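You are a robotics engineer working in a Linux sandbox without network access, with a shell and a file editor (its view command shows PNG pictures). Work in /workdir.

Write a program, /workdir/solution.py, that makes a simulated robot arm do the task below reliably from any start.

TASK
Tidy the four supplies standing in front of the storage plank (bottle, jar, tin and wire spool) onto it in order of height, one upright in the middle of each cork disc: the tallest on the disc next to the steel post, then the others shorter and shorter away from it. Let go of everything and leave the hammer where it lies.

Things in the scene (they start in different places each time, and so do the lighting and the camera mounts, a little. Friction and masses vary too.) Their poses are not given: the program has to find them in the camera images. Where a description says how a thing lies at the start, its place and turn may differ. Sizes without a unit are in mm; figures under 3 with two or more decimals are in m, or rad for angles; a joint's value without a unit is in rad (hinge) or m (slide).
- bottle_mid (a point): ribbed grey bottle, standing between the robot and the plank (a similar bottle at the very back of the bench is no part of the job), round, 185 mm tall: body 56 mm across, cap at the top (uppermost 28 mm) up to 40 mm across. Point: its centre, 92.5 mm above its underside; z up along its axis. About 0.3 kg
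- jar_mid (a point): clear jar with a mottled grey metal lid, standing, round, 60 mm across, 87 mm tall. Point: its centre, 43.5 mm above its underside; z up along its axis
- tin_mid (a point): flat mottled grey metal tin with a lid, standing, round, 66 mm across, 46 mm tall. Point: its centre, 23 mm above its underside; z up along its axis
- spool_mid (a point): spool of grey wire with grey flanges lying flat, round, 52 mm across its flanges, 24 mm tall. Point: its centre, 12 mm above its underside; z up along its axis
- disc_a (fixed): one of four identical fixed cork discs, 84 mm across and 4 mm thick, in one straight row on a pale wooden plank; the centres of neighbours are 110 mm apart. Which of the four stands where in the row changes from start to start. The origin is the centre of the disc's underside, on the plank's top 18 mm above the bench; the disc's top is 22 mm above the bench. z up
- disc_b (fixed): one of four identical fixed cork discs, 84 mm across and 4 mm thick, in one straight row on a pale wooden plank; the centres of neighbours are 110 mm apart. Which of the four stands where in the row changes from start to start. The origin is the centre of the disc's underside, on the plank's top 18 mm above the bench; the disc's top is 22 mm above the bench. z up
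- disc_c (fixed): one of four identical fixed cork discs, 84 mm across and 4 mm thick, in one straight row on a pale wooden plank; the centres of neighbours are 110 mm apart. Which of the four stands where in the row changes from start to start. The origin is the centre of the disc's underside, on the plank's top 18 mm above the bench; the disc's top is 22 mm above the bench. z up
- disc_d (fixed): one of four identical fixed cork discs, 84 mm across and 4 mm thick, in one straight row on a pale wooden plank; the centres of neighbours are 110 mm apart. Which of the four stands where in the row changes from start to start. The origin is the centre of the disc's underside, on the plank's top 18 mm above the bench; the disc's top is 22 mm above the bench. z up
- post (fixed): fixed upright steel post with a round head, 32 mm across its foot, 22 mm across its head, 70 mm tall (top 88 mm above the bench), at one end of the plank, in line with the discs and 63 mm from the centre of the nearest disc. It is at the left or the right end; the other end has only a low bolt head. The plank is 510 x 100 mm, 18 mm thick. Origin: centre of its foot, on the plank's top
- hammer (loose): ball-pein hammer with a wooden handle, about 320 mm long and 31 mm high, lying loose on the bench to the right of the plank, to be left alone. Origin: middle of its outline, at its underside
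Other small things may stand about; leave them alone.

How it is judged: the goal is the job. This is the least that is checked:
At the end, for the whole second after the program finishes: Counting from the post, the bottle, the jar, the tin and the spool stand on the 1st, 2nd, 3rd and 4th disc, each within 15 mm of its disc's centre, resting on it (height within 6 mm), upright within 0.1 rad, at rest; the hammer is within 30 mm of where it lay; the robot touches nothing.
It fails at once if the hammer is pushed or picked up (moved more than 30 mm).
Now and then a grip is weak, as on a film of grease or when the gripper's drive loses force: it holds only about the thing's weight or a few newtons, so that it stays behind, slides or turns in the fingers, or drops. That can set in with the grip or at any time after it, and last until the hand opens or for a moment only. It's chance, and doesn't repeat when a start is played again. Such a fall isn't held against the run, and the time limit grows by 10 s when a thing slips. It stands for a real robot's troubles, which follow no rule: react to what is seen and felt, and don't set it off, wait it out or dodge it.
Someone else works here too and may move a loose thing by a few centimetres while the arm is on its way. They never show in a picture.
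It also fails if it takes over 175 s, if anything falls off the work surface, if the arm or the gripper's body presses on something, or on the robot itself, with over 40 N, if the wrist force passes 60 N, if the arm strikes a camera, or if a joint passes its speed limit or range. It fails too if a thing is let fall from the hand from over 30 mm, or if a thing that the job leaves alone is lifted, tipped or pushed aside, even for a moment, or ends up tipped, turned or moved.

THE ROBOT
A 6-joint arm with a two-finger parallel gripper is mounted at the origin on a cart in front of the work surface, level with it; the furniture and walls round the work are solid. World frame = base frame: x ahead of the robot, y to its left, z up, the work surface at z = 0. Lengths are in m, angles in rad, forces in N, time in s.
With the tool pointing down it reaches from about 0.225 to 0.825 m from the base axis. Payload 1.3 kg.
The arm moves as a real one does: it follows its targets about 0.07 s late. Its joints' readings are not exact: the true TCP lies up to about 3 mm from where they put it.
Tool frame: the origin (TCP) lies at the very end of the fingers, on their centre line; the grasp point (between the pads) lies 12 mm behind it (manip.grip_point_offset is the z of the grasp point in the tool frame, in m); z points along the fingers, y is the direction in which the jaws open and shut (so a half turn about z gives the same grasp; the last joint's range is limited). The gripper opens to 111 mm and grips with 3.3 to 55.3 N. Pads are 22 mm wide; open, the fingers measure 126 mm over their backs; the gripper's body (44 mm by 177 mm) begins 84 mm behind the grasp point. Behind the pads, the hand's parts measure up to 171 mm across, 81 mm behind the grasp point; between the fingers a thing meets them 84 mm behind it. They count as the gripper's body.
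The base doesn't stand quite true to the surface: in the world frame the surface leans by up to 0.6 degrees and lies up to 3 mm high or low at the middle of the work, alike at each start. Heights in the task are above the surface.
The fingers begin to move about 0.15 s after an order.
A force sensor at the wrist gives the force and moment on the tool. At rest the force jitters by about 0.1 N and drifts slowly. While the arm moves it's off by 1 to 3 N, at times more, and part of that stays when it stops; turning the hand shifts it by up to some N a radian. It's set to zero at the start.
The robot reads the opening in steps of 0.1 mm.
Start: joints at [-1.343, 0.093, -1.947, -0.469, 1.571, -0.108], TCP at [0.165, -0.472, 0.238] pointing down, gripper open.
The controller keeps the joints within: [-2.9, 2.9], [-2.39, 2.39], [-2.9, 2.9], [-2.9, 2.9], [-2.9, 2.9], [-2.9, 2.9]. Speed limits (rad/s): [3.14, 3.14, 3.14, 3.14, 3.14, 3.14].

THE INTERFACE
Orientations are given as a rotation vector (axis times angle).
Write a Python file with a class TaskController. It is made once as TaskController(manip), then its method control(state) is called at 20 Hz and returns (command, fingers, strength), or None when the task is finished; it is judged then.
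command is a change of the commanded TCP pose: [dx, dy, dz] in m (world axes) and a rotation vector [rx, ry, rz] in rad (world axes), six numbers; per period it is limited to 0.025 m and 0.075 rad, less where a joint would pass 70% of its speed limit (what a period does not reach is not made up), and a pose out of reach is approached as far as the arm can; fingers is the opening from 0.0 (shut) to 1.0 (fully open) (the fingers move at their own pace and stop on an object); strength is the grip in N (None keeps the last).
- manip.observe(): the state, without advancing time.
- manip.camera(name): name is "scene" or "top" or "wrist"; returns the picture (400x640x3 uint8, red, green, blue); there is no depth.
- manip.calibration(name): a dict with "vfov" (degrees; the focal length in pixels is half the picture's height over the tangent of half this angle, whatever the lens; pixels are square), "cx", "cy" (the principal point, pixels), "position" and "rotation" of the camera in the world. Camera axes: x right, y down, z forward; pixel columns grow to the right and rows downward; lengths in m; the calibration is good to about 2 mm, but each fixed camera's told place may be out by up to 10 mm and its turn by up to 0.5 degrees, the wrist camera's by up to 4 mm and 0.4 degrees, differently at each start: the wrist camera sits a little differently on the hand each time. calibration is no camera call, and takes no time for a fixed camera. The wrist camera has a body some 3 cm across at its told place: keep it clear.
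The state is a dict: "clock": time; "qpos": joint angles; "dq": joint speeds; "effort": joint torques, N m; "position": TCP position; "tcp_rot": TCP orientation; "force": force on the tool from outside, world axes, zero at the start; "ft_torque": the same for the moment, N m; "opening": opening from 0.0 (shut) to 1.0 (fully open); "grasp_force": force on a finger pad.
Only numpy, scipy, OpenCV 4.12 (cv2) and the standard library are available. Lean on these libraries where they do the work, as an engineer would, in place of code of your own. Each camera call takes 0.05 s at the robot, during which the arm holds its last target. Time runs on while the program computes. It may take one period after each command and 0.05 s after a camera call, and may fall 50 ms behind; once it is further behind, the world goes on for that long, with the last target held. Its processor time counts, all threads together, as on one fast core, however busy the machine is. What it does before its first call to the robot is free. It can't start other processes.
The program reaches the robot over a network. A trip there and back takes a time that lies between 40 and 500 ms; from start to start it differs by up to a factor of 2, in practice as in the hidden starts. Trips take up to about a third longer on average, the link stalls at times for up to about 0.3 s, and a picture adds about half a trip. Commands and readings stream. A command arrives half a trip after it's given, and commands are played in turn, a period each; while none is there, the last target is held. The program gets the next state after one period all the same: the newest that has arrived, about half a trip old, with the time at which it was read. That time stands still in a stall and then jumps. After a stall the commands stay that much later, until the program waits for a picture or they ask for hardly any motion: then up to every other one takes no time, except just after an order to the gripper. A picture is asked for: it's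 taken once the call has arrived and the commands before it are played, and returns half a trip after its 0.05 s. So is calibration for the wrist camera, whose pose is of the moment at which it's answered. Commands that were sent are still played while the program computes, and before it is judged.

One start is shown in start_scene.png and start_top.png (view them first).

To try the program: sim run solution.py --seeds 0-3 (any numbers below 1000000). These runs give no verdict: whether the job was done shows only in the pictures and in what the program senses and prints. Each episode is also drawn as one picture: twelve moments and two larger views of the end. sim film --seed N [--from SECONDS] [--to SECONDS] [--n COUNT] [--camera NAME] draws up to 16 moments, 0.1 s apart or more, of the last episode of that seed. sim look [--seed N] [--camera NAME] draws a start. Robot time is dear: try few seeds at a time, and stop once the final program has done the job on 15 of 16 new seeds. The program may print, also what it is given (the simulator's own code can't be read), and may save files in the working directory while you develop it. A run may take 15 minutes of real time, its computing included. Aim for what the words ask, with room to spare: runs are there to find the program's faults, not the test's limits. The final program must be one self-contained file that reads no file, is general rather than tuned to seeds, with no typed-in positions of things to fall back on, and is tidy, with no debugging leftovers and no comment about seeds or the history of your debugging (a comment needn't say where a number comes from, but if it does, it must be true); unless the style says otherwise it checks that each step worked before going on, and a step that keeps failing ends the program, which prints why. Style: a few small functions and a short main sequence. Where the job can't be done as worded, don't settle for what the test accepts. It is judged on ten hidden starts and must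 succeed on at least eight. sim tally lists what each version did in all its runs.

```bash
cd /workdir; ls -la; sim --help; sim run --help; sim film --help; sim look --help; nproc
```

View /workdir/start_scene.png

View /workdir/start_top.png

```text
total 880
drwxr-xr-x  3 agent agent   4096 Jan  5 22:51 .
drwxr-xr-x 23 root  root    4096 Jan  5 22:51 ..
drwxr-xr-x  2 agent agent   4096 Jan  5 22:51 pics
-rw-r--r--  1 agent agent 423408 Jan  1  1970 start_scene.png
-rw-r--r--  1 agent agent 459764 Jan  1  1970 start_top.png
usage: sim [-h] {run,look,film,tally} ...

positional arguments:
  {run,look,film,tally}

options:
  -h, --help            show this help message and exit
usage: sim run [-h] [--seeds SEEDS] [--film] program

positional arguments:
  program

options:
  -h, --help     show this help message and exit
  --seeds SEEDS
  --film
usage: sim film [-h] [--seed SEED] [--from START] [--to STOP] [--n N]
                [--camera CAMERA]

options:
  -h, --help       show this help message and exit
  --seed SEED
  --from START
  --to STOP
  --n N
  --camera CAMERA
usage: sim look [-h] [--seed SEED] [--camera CAMERA]

options:
  -h, --help       show this help message and exit
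  --seed SEED
  --camera CAMERA
4
```

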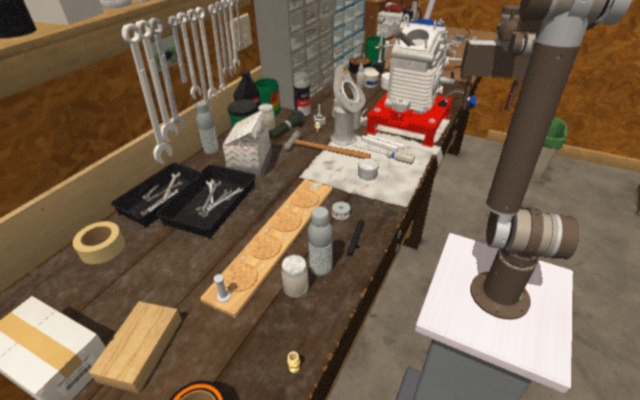

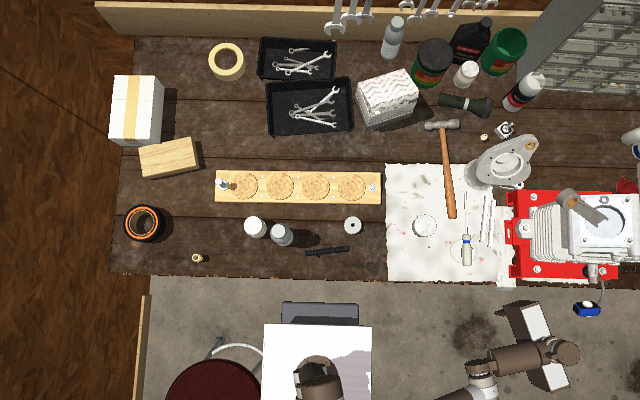

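```bash
cd /workdir; for s in 0 1 2 3 4 5; do sim look --seed $s --camera top; done; sim look --seed 0 --camera wrist; ls -la . pics; python3 -c "import cv2,scipy;print(cv2.__version__,scipy.__version__)"; python3 -c "import matplotlib"; sim tally
```

```text
picture: /workdir/pics/look_1.png
picture: /workdir/pics/look_2.png
picture: /workdir/pics/look_3.png
picture: /workdir/pics/look_4.png
picture: /workdir/pics/look_5.png
picture: /workdir/pics/look_6.png
picture: /workdir/pics/look_7.png
.:
total 880
drwxr-xr-x  3 agent agent   4096 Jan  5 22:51 .
drwxr-xr-x 23 root  root    4096 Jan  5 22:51 ..
drwxr-xr-x  2 agent agent   4096 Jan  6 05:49 pics
-rw-r--r--  1 agent agent 423408 Jan  1  1970 start_scene.png
-rw-r--r--  1 agent agent 459764 Jan  1  1970 start_top.png

pics:
total 2996
drwxr-xr-x 2 agent agent   4096 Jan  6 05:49 .
drwxr-xr-x 3 agent agent   4096 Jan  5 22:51 ..
-rw-r--r-- 1 agent agent 457332 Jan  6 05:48 look_1.png
-rw-r--r-- 1 agent agent 463529 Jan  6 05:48 look_2.png
-rw-r--r-- 1 agent agent 463678 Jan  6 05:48 look_3.png
-rw-r--r-- 1 agent agent 458298 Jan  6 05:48 look_4.png
-rw-r--r-- 1 agent agent 466305 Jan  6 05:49 look_5.png
-rw-r--r-- 1 agent agent 467315 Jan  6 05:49 look_6.png
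-rw-r--r-- 1 agent agent 268356 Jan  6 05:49 look_7.png
4.12.0 1.16.1
no runs yet
Traceback (most recent call last):
  File "<string>", line 1, in <module>
    import matplotlib
ModuleNotFoundError: No module named 'matplotlib'
```

```bash
cd /workdir; python3 -c "
import cv2,numpy as np
I=[cv2.resize(cv2.imread(f'pics/look_{i}.png')[90:310,130:530],None,fx=2,fy=2,interpolation=cv2.INTER_CUBIC) for i in range(1,7)]
cv2.imwrite('m.png',np.vstack([np.hstack(I[i:i+2]) for i in (0,2,4)]))"
```

View /workdir/m.png

View /workdir/pics/look_7.png

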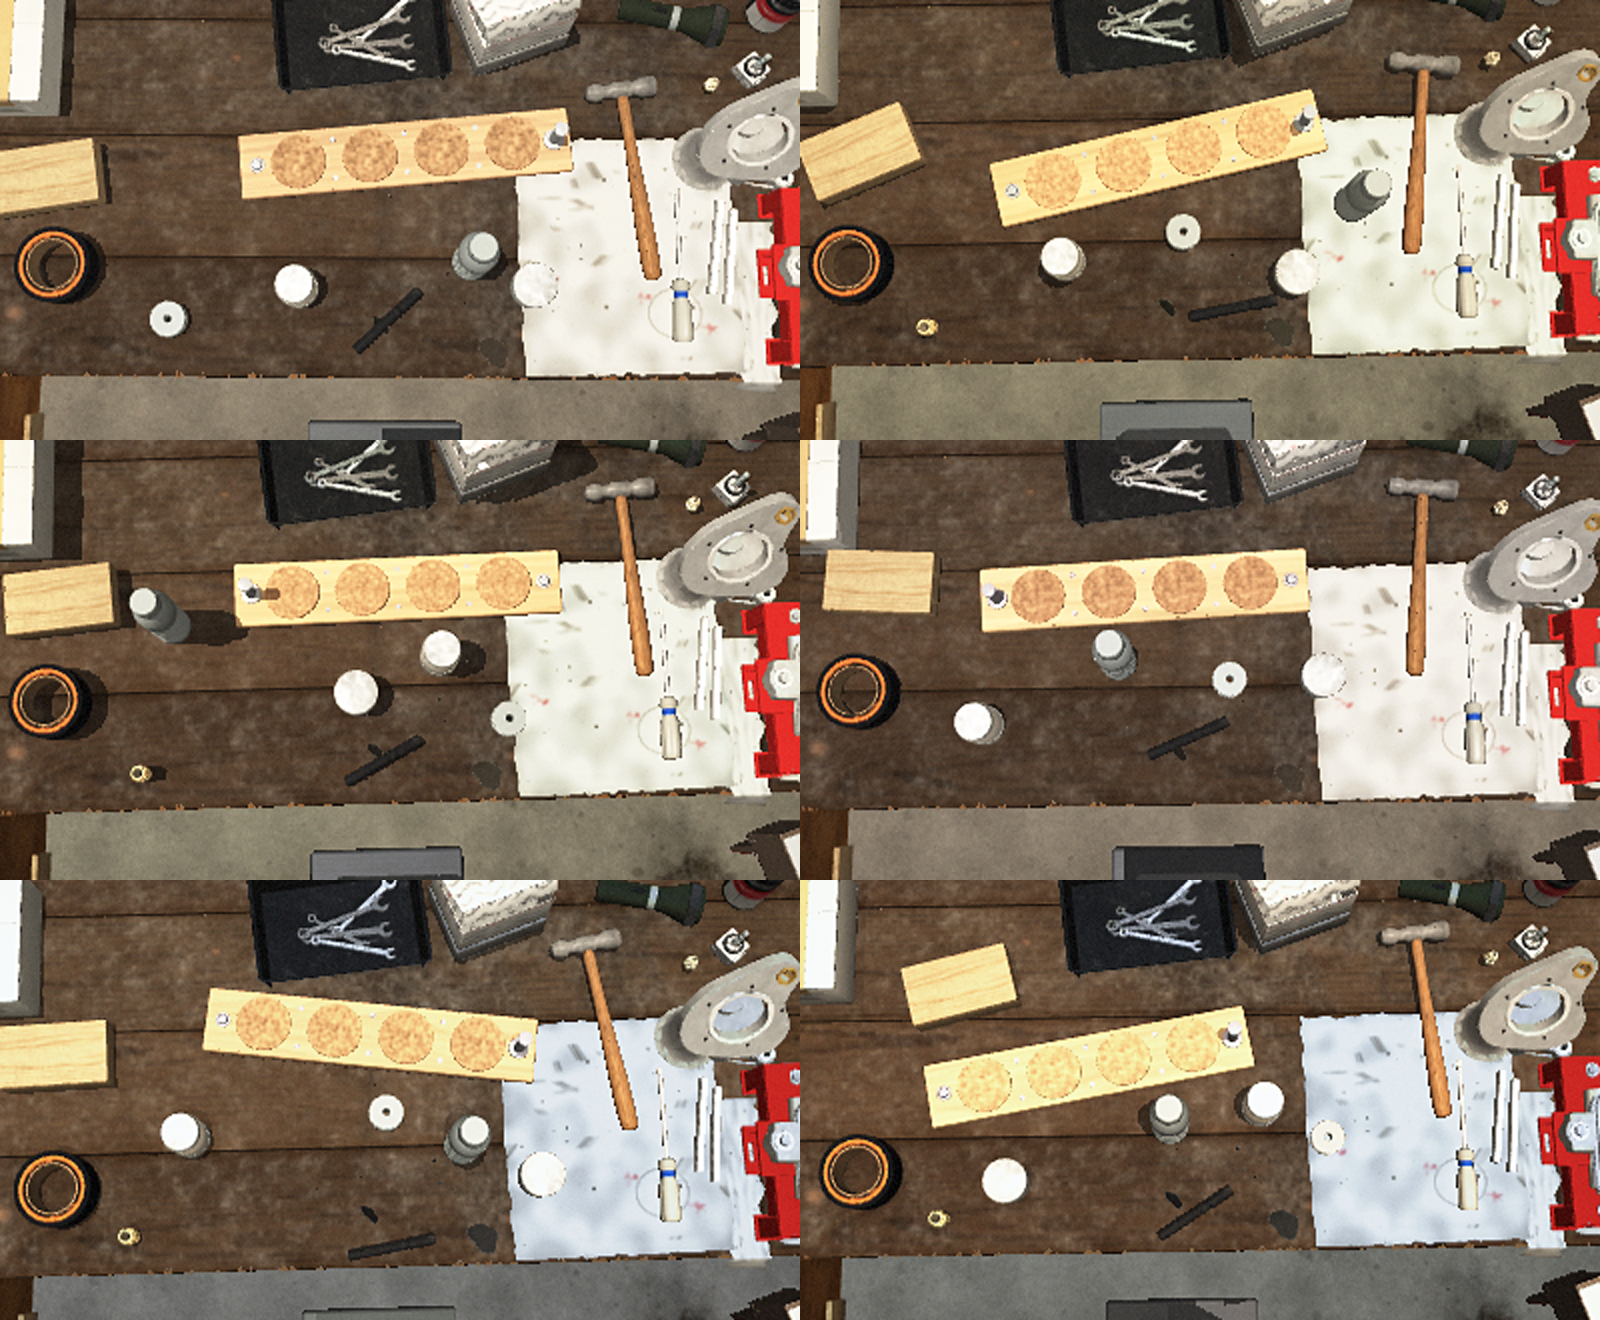

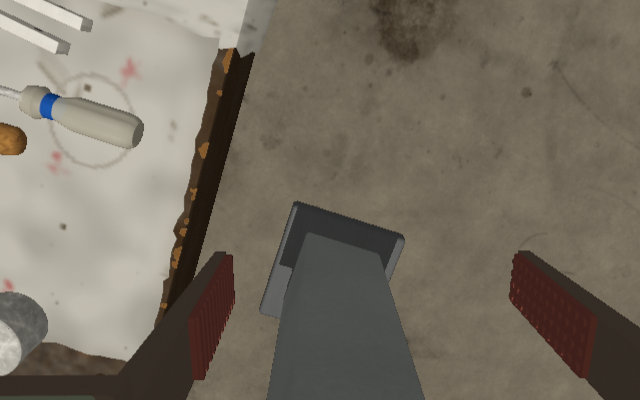

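```bash
cd /workdir; mkdir -p d; cat > probe.py <<'E'
import numpy as np, cv2, pickle
from scipy.spatial.transform import Rotation as R
np.set_printoptions(precision=4,suppress=True)
class TaskController:
    def __init__(s,m):
        s.m=m
        st=m.observe(); print(st, m.grip_point_offset, [a for a in dir(m) if not a.startswith('_')])
        for n in ('top','scene','wrist'):
            c=m.calibration(n); print(n,c, m.observe()['clock'])
        Rt=R.from_rotvec(st['tcp_rot']).as_matrix()
        print(Rt)
        Rc=np.array(c['rotation']); 
        if Rc.size==3: Rc=R.from_rotvec(Rc).as_matrix()
        print(Rt.T@(np.array(c['position'])-st['position'])); print(Rt.T@Rc)
    def control(s,st):
        return None
E
time sim run probe.py --seeds 0
```

```text
seed 0: ran (1.5 s)
  peaks (forces smoothed over 0.04 s; joint_speed as a share of its limit): {'wrist_N': 1.93, 'joint_speed': 0.02}
  printed:
    {'clock': 0.0, 'qpos': array([-1.3461,  0.1039, -1.9538, -0.4595,  1.5663, -0.1076]), 'dq': array([ 0.0012, -0.0397,  0.0457, -0.0629, -0.0062, -0.0008]), 'effort': array([  0.0616, -10.5853,   8.0531,  -1.8186,  -0.0001,   0.0018]), 'position': array([ 0.1611, -0.4686,  0.2285]), 'tcp_rot': array([-2.5461,  1.8147,  0.0366]), 'force': array([0., 0., 0.]), 'ft_torque': array([-0.0001, -0.0009,  0.0006]), 'grasp_force': 0.0, 'opening': 1.0} -0.0115 ['Unreachable', 'calibration', 'camera', 'grip_point_offset', 'observe']
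    top {'vfov': 47.52064165859799, 'cx': 320.4816095957531, 'cy': 198.6290389226186, 'position': array([0.3175, 0.0094, 1.3846]), 'rotation': array([-2.1422,  2.1428, -0.1614])} 0.0
    scene {'vfov': 55.028707498474255, 'cx': 315.4087543548206, 'cy': 198.20371697995736, 'position': array([0.1107, 0.6606, 0.7197]), 'rotation': array([-0.627 ,  2.5868, -1.213 ])} 0.0
    wrist {'vfov': 49.05571762321755, 'cx': 322.58851187258045, 'cy': 201.8618004440154, 'position': array([ 0.2025, -0.5339,  0.3903]), 'rotation': array([ 0.5068, -3.0194, -0.4384])} 0.1
    [[ 0.3261 -0.9453 -0.0105]
     [-0.9449 -0.3263  0.0256]
     [-0.0276  0.0016 -0.9996]]
    [ 0.0707 -0.0175 -0.1638]
    [[ 0.0004 -0.9661 -0.258 ]
     [ 1.      0.0005 -0.0004]
     [ 0.0005 -0.258   0.9661]]
1 run

real	0m3.628s
user	0m0.030s
sys	0m0.011s
```

```bash
cd /workdir; cat > probe.py <<'E'
import numpy as np, cv2, pickle
from scipy.spatial.transform import Rotation as R
np.set_printoptions(precision=4,suppress=True)
def down(y): return R.from_euler('z',y)*R.from_euler('x',np.pi)
class TaskController:
    def __init__(s,m):
        s.m=m; s.st=m.observe(); s.g=s.main(); s.V=[]
    def snap(s,n):
        t=s.m.observe()['clock']
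        im=s.m.camera(n); c=s.m.calibration(n); st=s.m.observe(); s.V.append((n,im,c,st)); print(n,t,st['clock'],st['position'],st['qpos'],st['force'])
    def move(s,p,r):
        d=np.r_[p-s.st['position'],(r*R.from_rotvec(s.st['tcp_rot']).inv()).as_rotvec()]
        n=int(20*max(0.5,np.linalg.norm(d[:3])/0.2,np.linalg.norm(d[3:])/0.8))
        for k in np.diff((1-np.cos(np.linspace(0,np.pi,n+1)))/2): yield d*k,1.,20
        s.m.calibration('wrist')
        yield np.zeros(6),1.,20
        while np.abs(s.st['dq']).max()>0.01: yield np.zeros(6),1.,20
        print('err',p-s.st['position'])
    def main(s):
        s.snap('top'); s.snap('scene')
        yield np.zeros(6),1.,20
        yield from s.move(np.array([.25,-.35,.33]),down(-.8))
        for y in (-.22,0,.22):
            yield from s.move(np.array([.50,y,.33]),down(0))
            s.snap('wrist')
        pickle.dump(s.V,open('d/sv_%d.pkl'%int(s.V[0][2]['cx']*1e4),'wb')); print(int(s.V[0][2]['cx']*1e4))
    def control(s,st):
        s.st=st
        return next(s.g,None)
E
time sim run probe.py --seeds 0-5; python3 -c "
import pickle,glob,cv2,numpy as np
F=sorted(glob.glob('d/sv*'))
cv2.imwrite('m.png',np.vstack([np.hstack([v[1] for v in pickle.load(open(f,'rb'))[2:]]) for f in F[:4]])[...,::-1])"
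```

View /workdir/m.png

```text
seed 0: ran (10.34 s)
  peaks (forces smoothed over 0.04 s; joint_speed as a share of its limit): {'wrist_N': 2.62, 'joint_speed': 0.22}
  printed:
    top 0.0 0.25 [ 0.1608 -0.4677  0.227 ] [-1.3463  0.105  -1.9553 -0.4577  1.5662 -0.1076] [-0.2375  0.4264 -2.4373]
    scene 0.25 0.6 [ 0.1609 -0.4689  0.2288] [-1.3465  0.1037 -1.9535 -0.4599  1.566  -0.1076] [-0.1038 -0.2079  0.3735]
    err [-0.0033  0.0035 -0.0087]
    err [-0.0006  0.0006 -0.0023]
    wrist 4.125 4.675 [ 0.5008 -0.2201  0.3322] [-0.5145  0.1289 -1.6145 -0.1771  1.5759 -0.5116] [-0.8669 -0.0696 -0.8856]
    err [-0.0005 -0.0013  0.0002]
    wrist 6.225 6.7833 [0.5001 0.0009 0.3299] [-0.1069  0.018  -1.7405 -0.1884  1.5734 -0.1077] [-0.7463  0.0118 -0.7526]
    err [ 0.0008  0.001  -0.0001]
    wrist 8.3917 8.9417 [0.4995 0.2191 0.33  ] [ 0.3151  0.1285 -1.6191 -0.1766  1.5697  0.317 ] [-0.8111 -0.2925 -0.6917]
    3204816
seed 1: ran (9.62 s)
  peaks (forces smoothed over 0.04 s; joint_speed as a share of its limit): {'wrist_N': 2.62, 'joint_speed': 0.22}
  printed:
    top 0.0 0.2083 [ 0.161  -0.4682  0.2279] [-1.3462  0.1044 -1.9544 -0.4588  1.5662 -0.1076] [ 0.2242  0.2464 -0.8051]
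    scene 0.2083 0.4833 [ 0.161  -0.4686  0.2284] [-1.3464  0.104  -1.9539 -0.4594  1.5661 -0.1076] [0.286  0.3192 0.0904]
    err [-0.003   0.0041 -0.0102]
    err [-0.0004  0.0011 -0.0016]
    wrist 3.8 4.2333 [ 0.501  -0.22    0.3311] [-0.5144  0.1309 -1.614  -0.1759  1.5763 -0.5122] [ 0.2335  0.7197 -0.7277]
    err [-0.0007 -0.0013  0.0006]
    wrist 5.8 6.2333 [0.5005 0.0005 0.3295] [-0.1078  0.019  -1.7411 -0.1907  1.5739 -0.1081] [ 0.1866  0.8767 -0.7422]
    err [ 0.0005  0.0003 -0.0001]
    wrist 7.8 8.2417 [0.4999 0.2196 0.33  ] [ 0.3138  0.1286 -1.6204 -0.1804  1.5747  0.3169] [ 0.1552  0.6755 -0.5488]
    3204816
seed 2: ran (11.19 s)
  peaks (forces smoothed over 0.04 s; joint_speed as a share of its limit): {'wrist_N': 2.62, 'joint_speed': 0.22}
  printed:
    top 0.0 0.3083 [ 0.1611 -0.4689  0.229 ] [-1.3463  0.1036 -1.9533 -0.4601  1.566  -0.1076] [-0.0372 -0.2276  0.5421]
    scene 0.3083 0.75 [ 0.1609 -0.4688  0.2287] [-1.3466  0.1038 -1.9536 -0.4598  1.566  -0.1076] [ 0.1509 -0.2888  0.3404]
    err [-0.0033  0.0039 -0.0096]
    err [-0.0001  0.0012 -0.0019]
    wrist 4.2917 5.0 [ 0.5008 -0.2199  0.3313] [-0.5145  0.1301 -1.6146 -0.1763  1.5765 -0.5121] [ 0.1706  0.4066 -0.5672]
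    err [-0.0007 -0.0005  0.0006]
    wrist 6.6667 7.3667 [ 0.5005 -0.0004  0.3295] [-0.1084  0.0189 -1.7412 -0.1908  1.5712 -0.108 ] [-0.1374  0.3862 -0.6253]
    err [ 0.0004 -0.0006 -0.0001]
    wrist 9.0583 9.7667 [0.5    0.2204 0.33  ] [ 0.3143  0.1288 -1.6205 -0.1819  1.577   0.3166] [ 0.0927  0.2486 -0.7081]
    3204816
seed 3: ran (10.77 s)
  peaks (forces smoothed over 0.04 s; joint_speed as a share of its limit): {'wrist_N': 4.29, 'joint_speed': 0.26}
  printed:
    top 0.0 0.2667 [ 0.1609 -0.468   0.2275] [-1.3463  0.1047 -1.9547 -0.4583  1.5662 -0.1076] [-0.3504  0.6012 -1.7362]
    scene 0.2667 0.6417 [ 0.1609 -0.4683  0.2279] [-1.3465  0.1044 -1.9544 -0.4587  1.5662 -0.1076] [ 0.2208  0.2536 -0.7559]
    err [-0.0029  0.0041 -0.0104]
    err [-0.0005  0.001  -0.0012]
    wrist 4.1917 4.8 [ 0.5011 -0.2199  0.3306] [-0.5145  0.1318 -1.6139 -0.1755  1.5774 -0.5126] [-0.395   0.0314 -0.7914]
    err [-0.0008 -0.0019  0.0006]
    wrist 6.4167 7.0167 [0.5006 0.0005 0.3294] [-0.1082  0.0191 -1.741  -0.1905  1.5744 -0.1084] [-0.2154  0.2017 -0.7582]
    err [ 0.0005  0.0007 -0.    ]
    wrist 8.7667 9.3667 [0.4996 0.2197 0.33  ] [ 0.3148  0.1284 -1.6202 -0.1794  1.573   0.317 ] [-0.3991  0.2032 -0.9643]
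    3204816
seed 4: ran (10.01 s)
  peaks (forces smoothed over 0.04 s; joint_speed as a share of its limit): {'wrist_N': 2.59, 'joint_speed': 0.22}
  printed:
    top 0.0 0.2333 [ 0.1609 -0.4677  0.227 ] [-1.3462  0.105  -1.9553 -0.4577  1.5663 -0.1076] [-0.0656  0.5666 -2.1383]
    scene 0.2333 0.55 [ 0.1608 -0.468   0.2275] [-1.3465  0.1047 -1.9548 -0.4583  1.5661 -0.1076] [-0.1756  0.4606 -1.8503]
    err [-0.003   0.003  -0.0085]
    err [-0.0001  0.0014 -0.0019]
    wrist 3.825 4.4417 [ 0.501  -0.22    0.3313] [-0.5143  0.1305 -1.6143 -0.1764  1.5761 -0.5122] [ 0.5076  0.0251 -0.655 ]
    err [-0.0008 -0.0005  0.0007]
    wrist 6.0167 6.525 [0.5006 0.0003 0.3293] [-0.1077  0.0191 -1.7415 -0.1915  1.5725 -0.1081] [ 0.5884 -0.047  -0.791 ]
    err [ 0.0006 -0.001  -0.0001]
    wrist 8.1333 8.625 [0.4998 0.2211 0.33  ] [ 0.3155  0.1289 -1.6205 -0.182   1.5772  0.3167] [ 0.5425  0.2182 -0.782 ]
    3204816
seed 5: ran (11.11 s)
  peaks (forces smoothed over 0.04 s; joint_speed as a share of its limit): {'wrist_N': 2.81, 'joint_speed': 0.22}
  printed:
    top 0.0 0.2833 [ 0.161  -0.4685  0.2282] [-1.3463  0.1041 -1.954  -0.4592  1.5662 -0.1076] [ 0.0358 -0.0259 -0.4445]
    scene 0.2833 0.7 [ 0.1607 -0.4682  0.2277] [-1.3466  0.1045 -1.9545 -0.4586  1.5661 -0.1076] [ 0.053   0.0777 -1.122 ]
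    err [-0.0031  0.0028 -0.0079]
    err [-0.0007  0.0005 -0.002 ]
    wrist 4.3083 4.975 [ 0.501  -0.22    0.3319] [-0.5144  0.1297 -1.6141 -0.1768  1.5762 -0.5117] [-0.1874 -0.267  -0.7408]
    err [-0.0002 -0.0001  0.0001]
    wrist 6.6917 7.35 [0.5    0.0001 0.3299] [-0.1074  0.018  -1.7405 -0.1884  1.571  -0.1073] [ 0.0606 -0.1881 -0.7666]
    err [0.0002 0.0003 0.    ]
    wrist 9.05 9.6917 [0.5    0.2197 0.33  ] [ 0.3148  0.1294 -1.6189 -0.1788  1.5727  0.3162] [-0.1367 -0.2618 -0.5946]
    3204816
seed 0 drawn, picture: /workdir/pics/film_7_0.png
seed 1 drawn, picture: /workdir/pics/film_7_1.png
seed 2 drawn, picture: /workdir/pics/film_7_2.png
seed 3 drawn, picture: /workdir/pics/film_7_3.png
seed 4 drawn, picture: /workdir/pics/film_7_4.png
seed 5 drawn, picture: /workdir/pics/film_7_5.png
6 run

real	0m40.486s
user	0m0.015s
sys	0m0.012s
```

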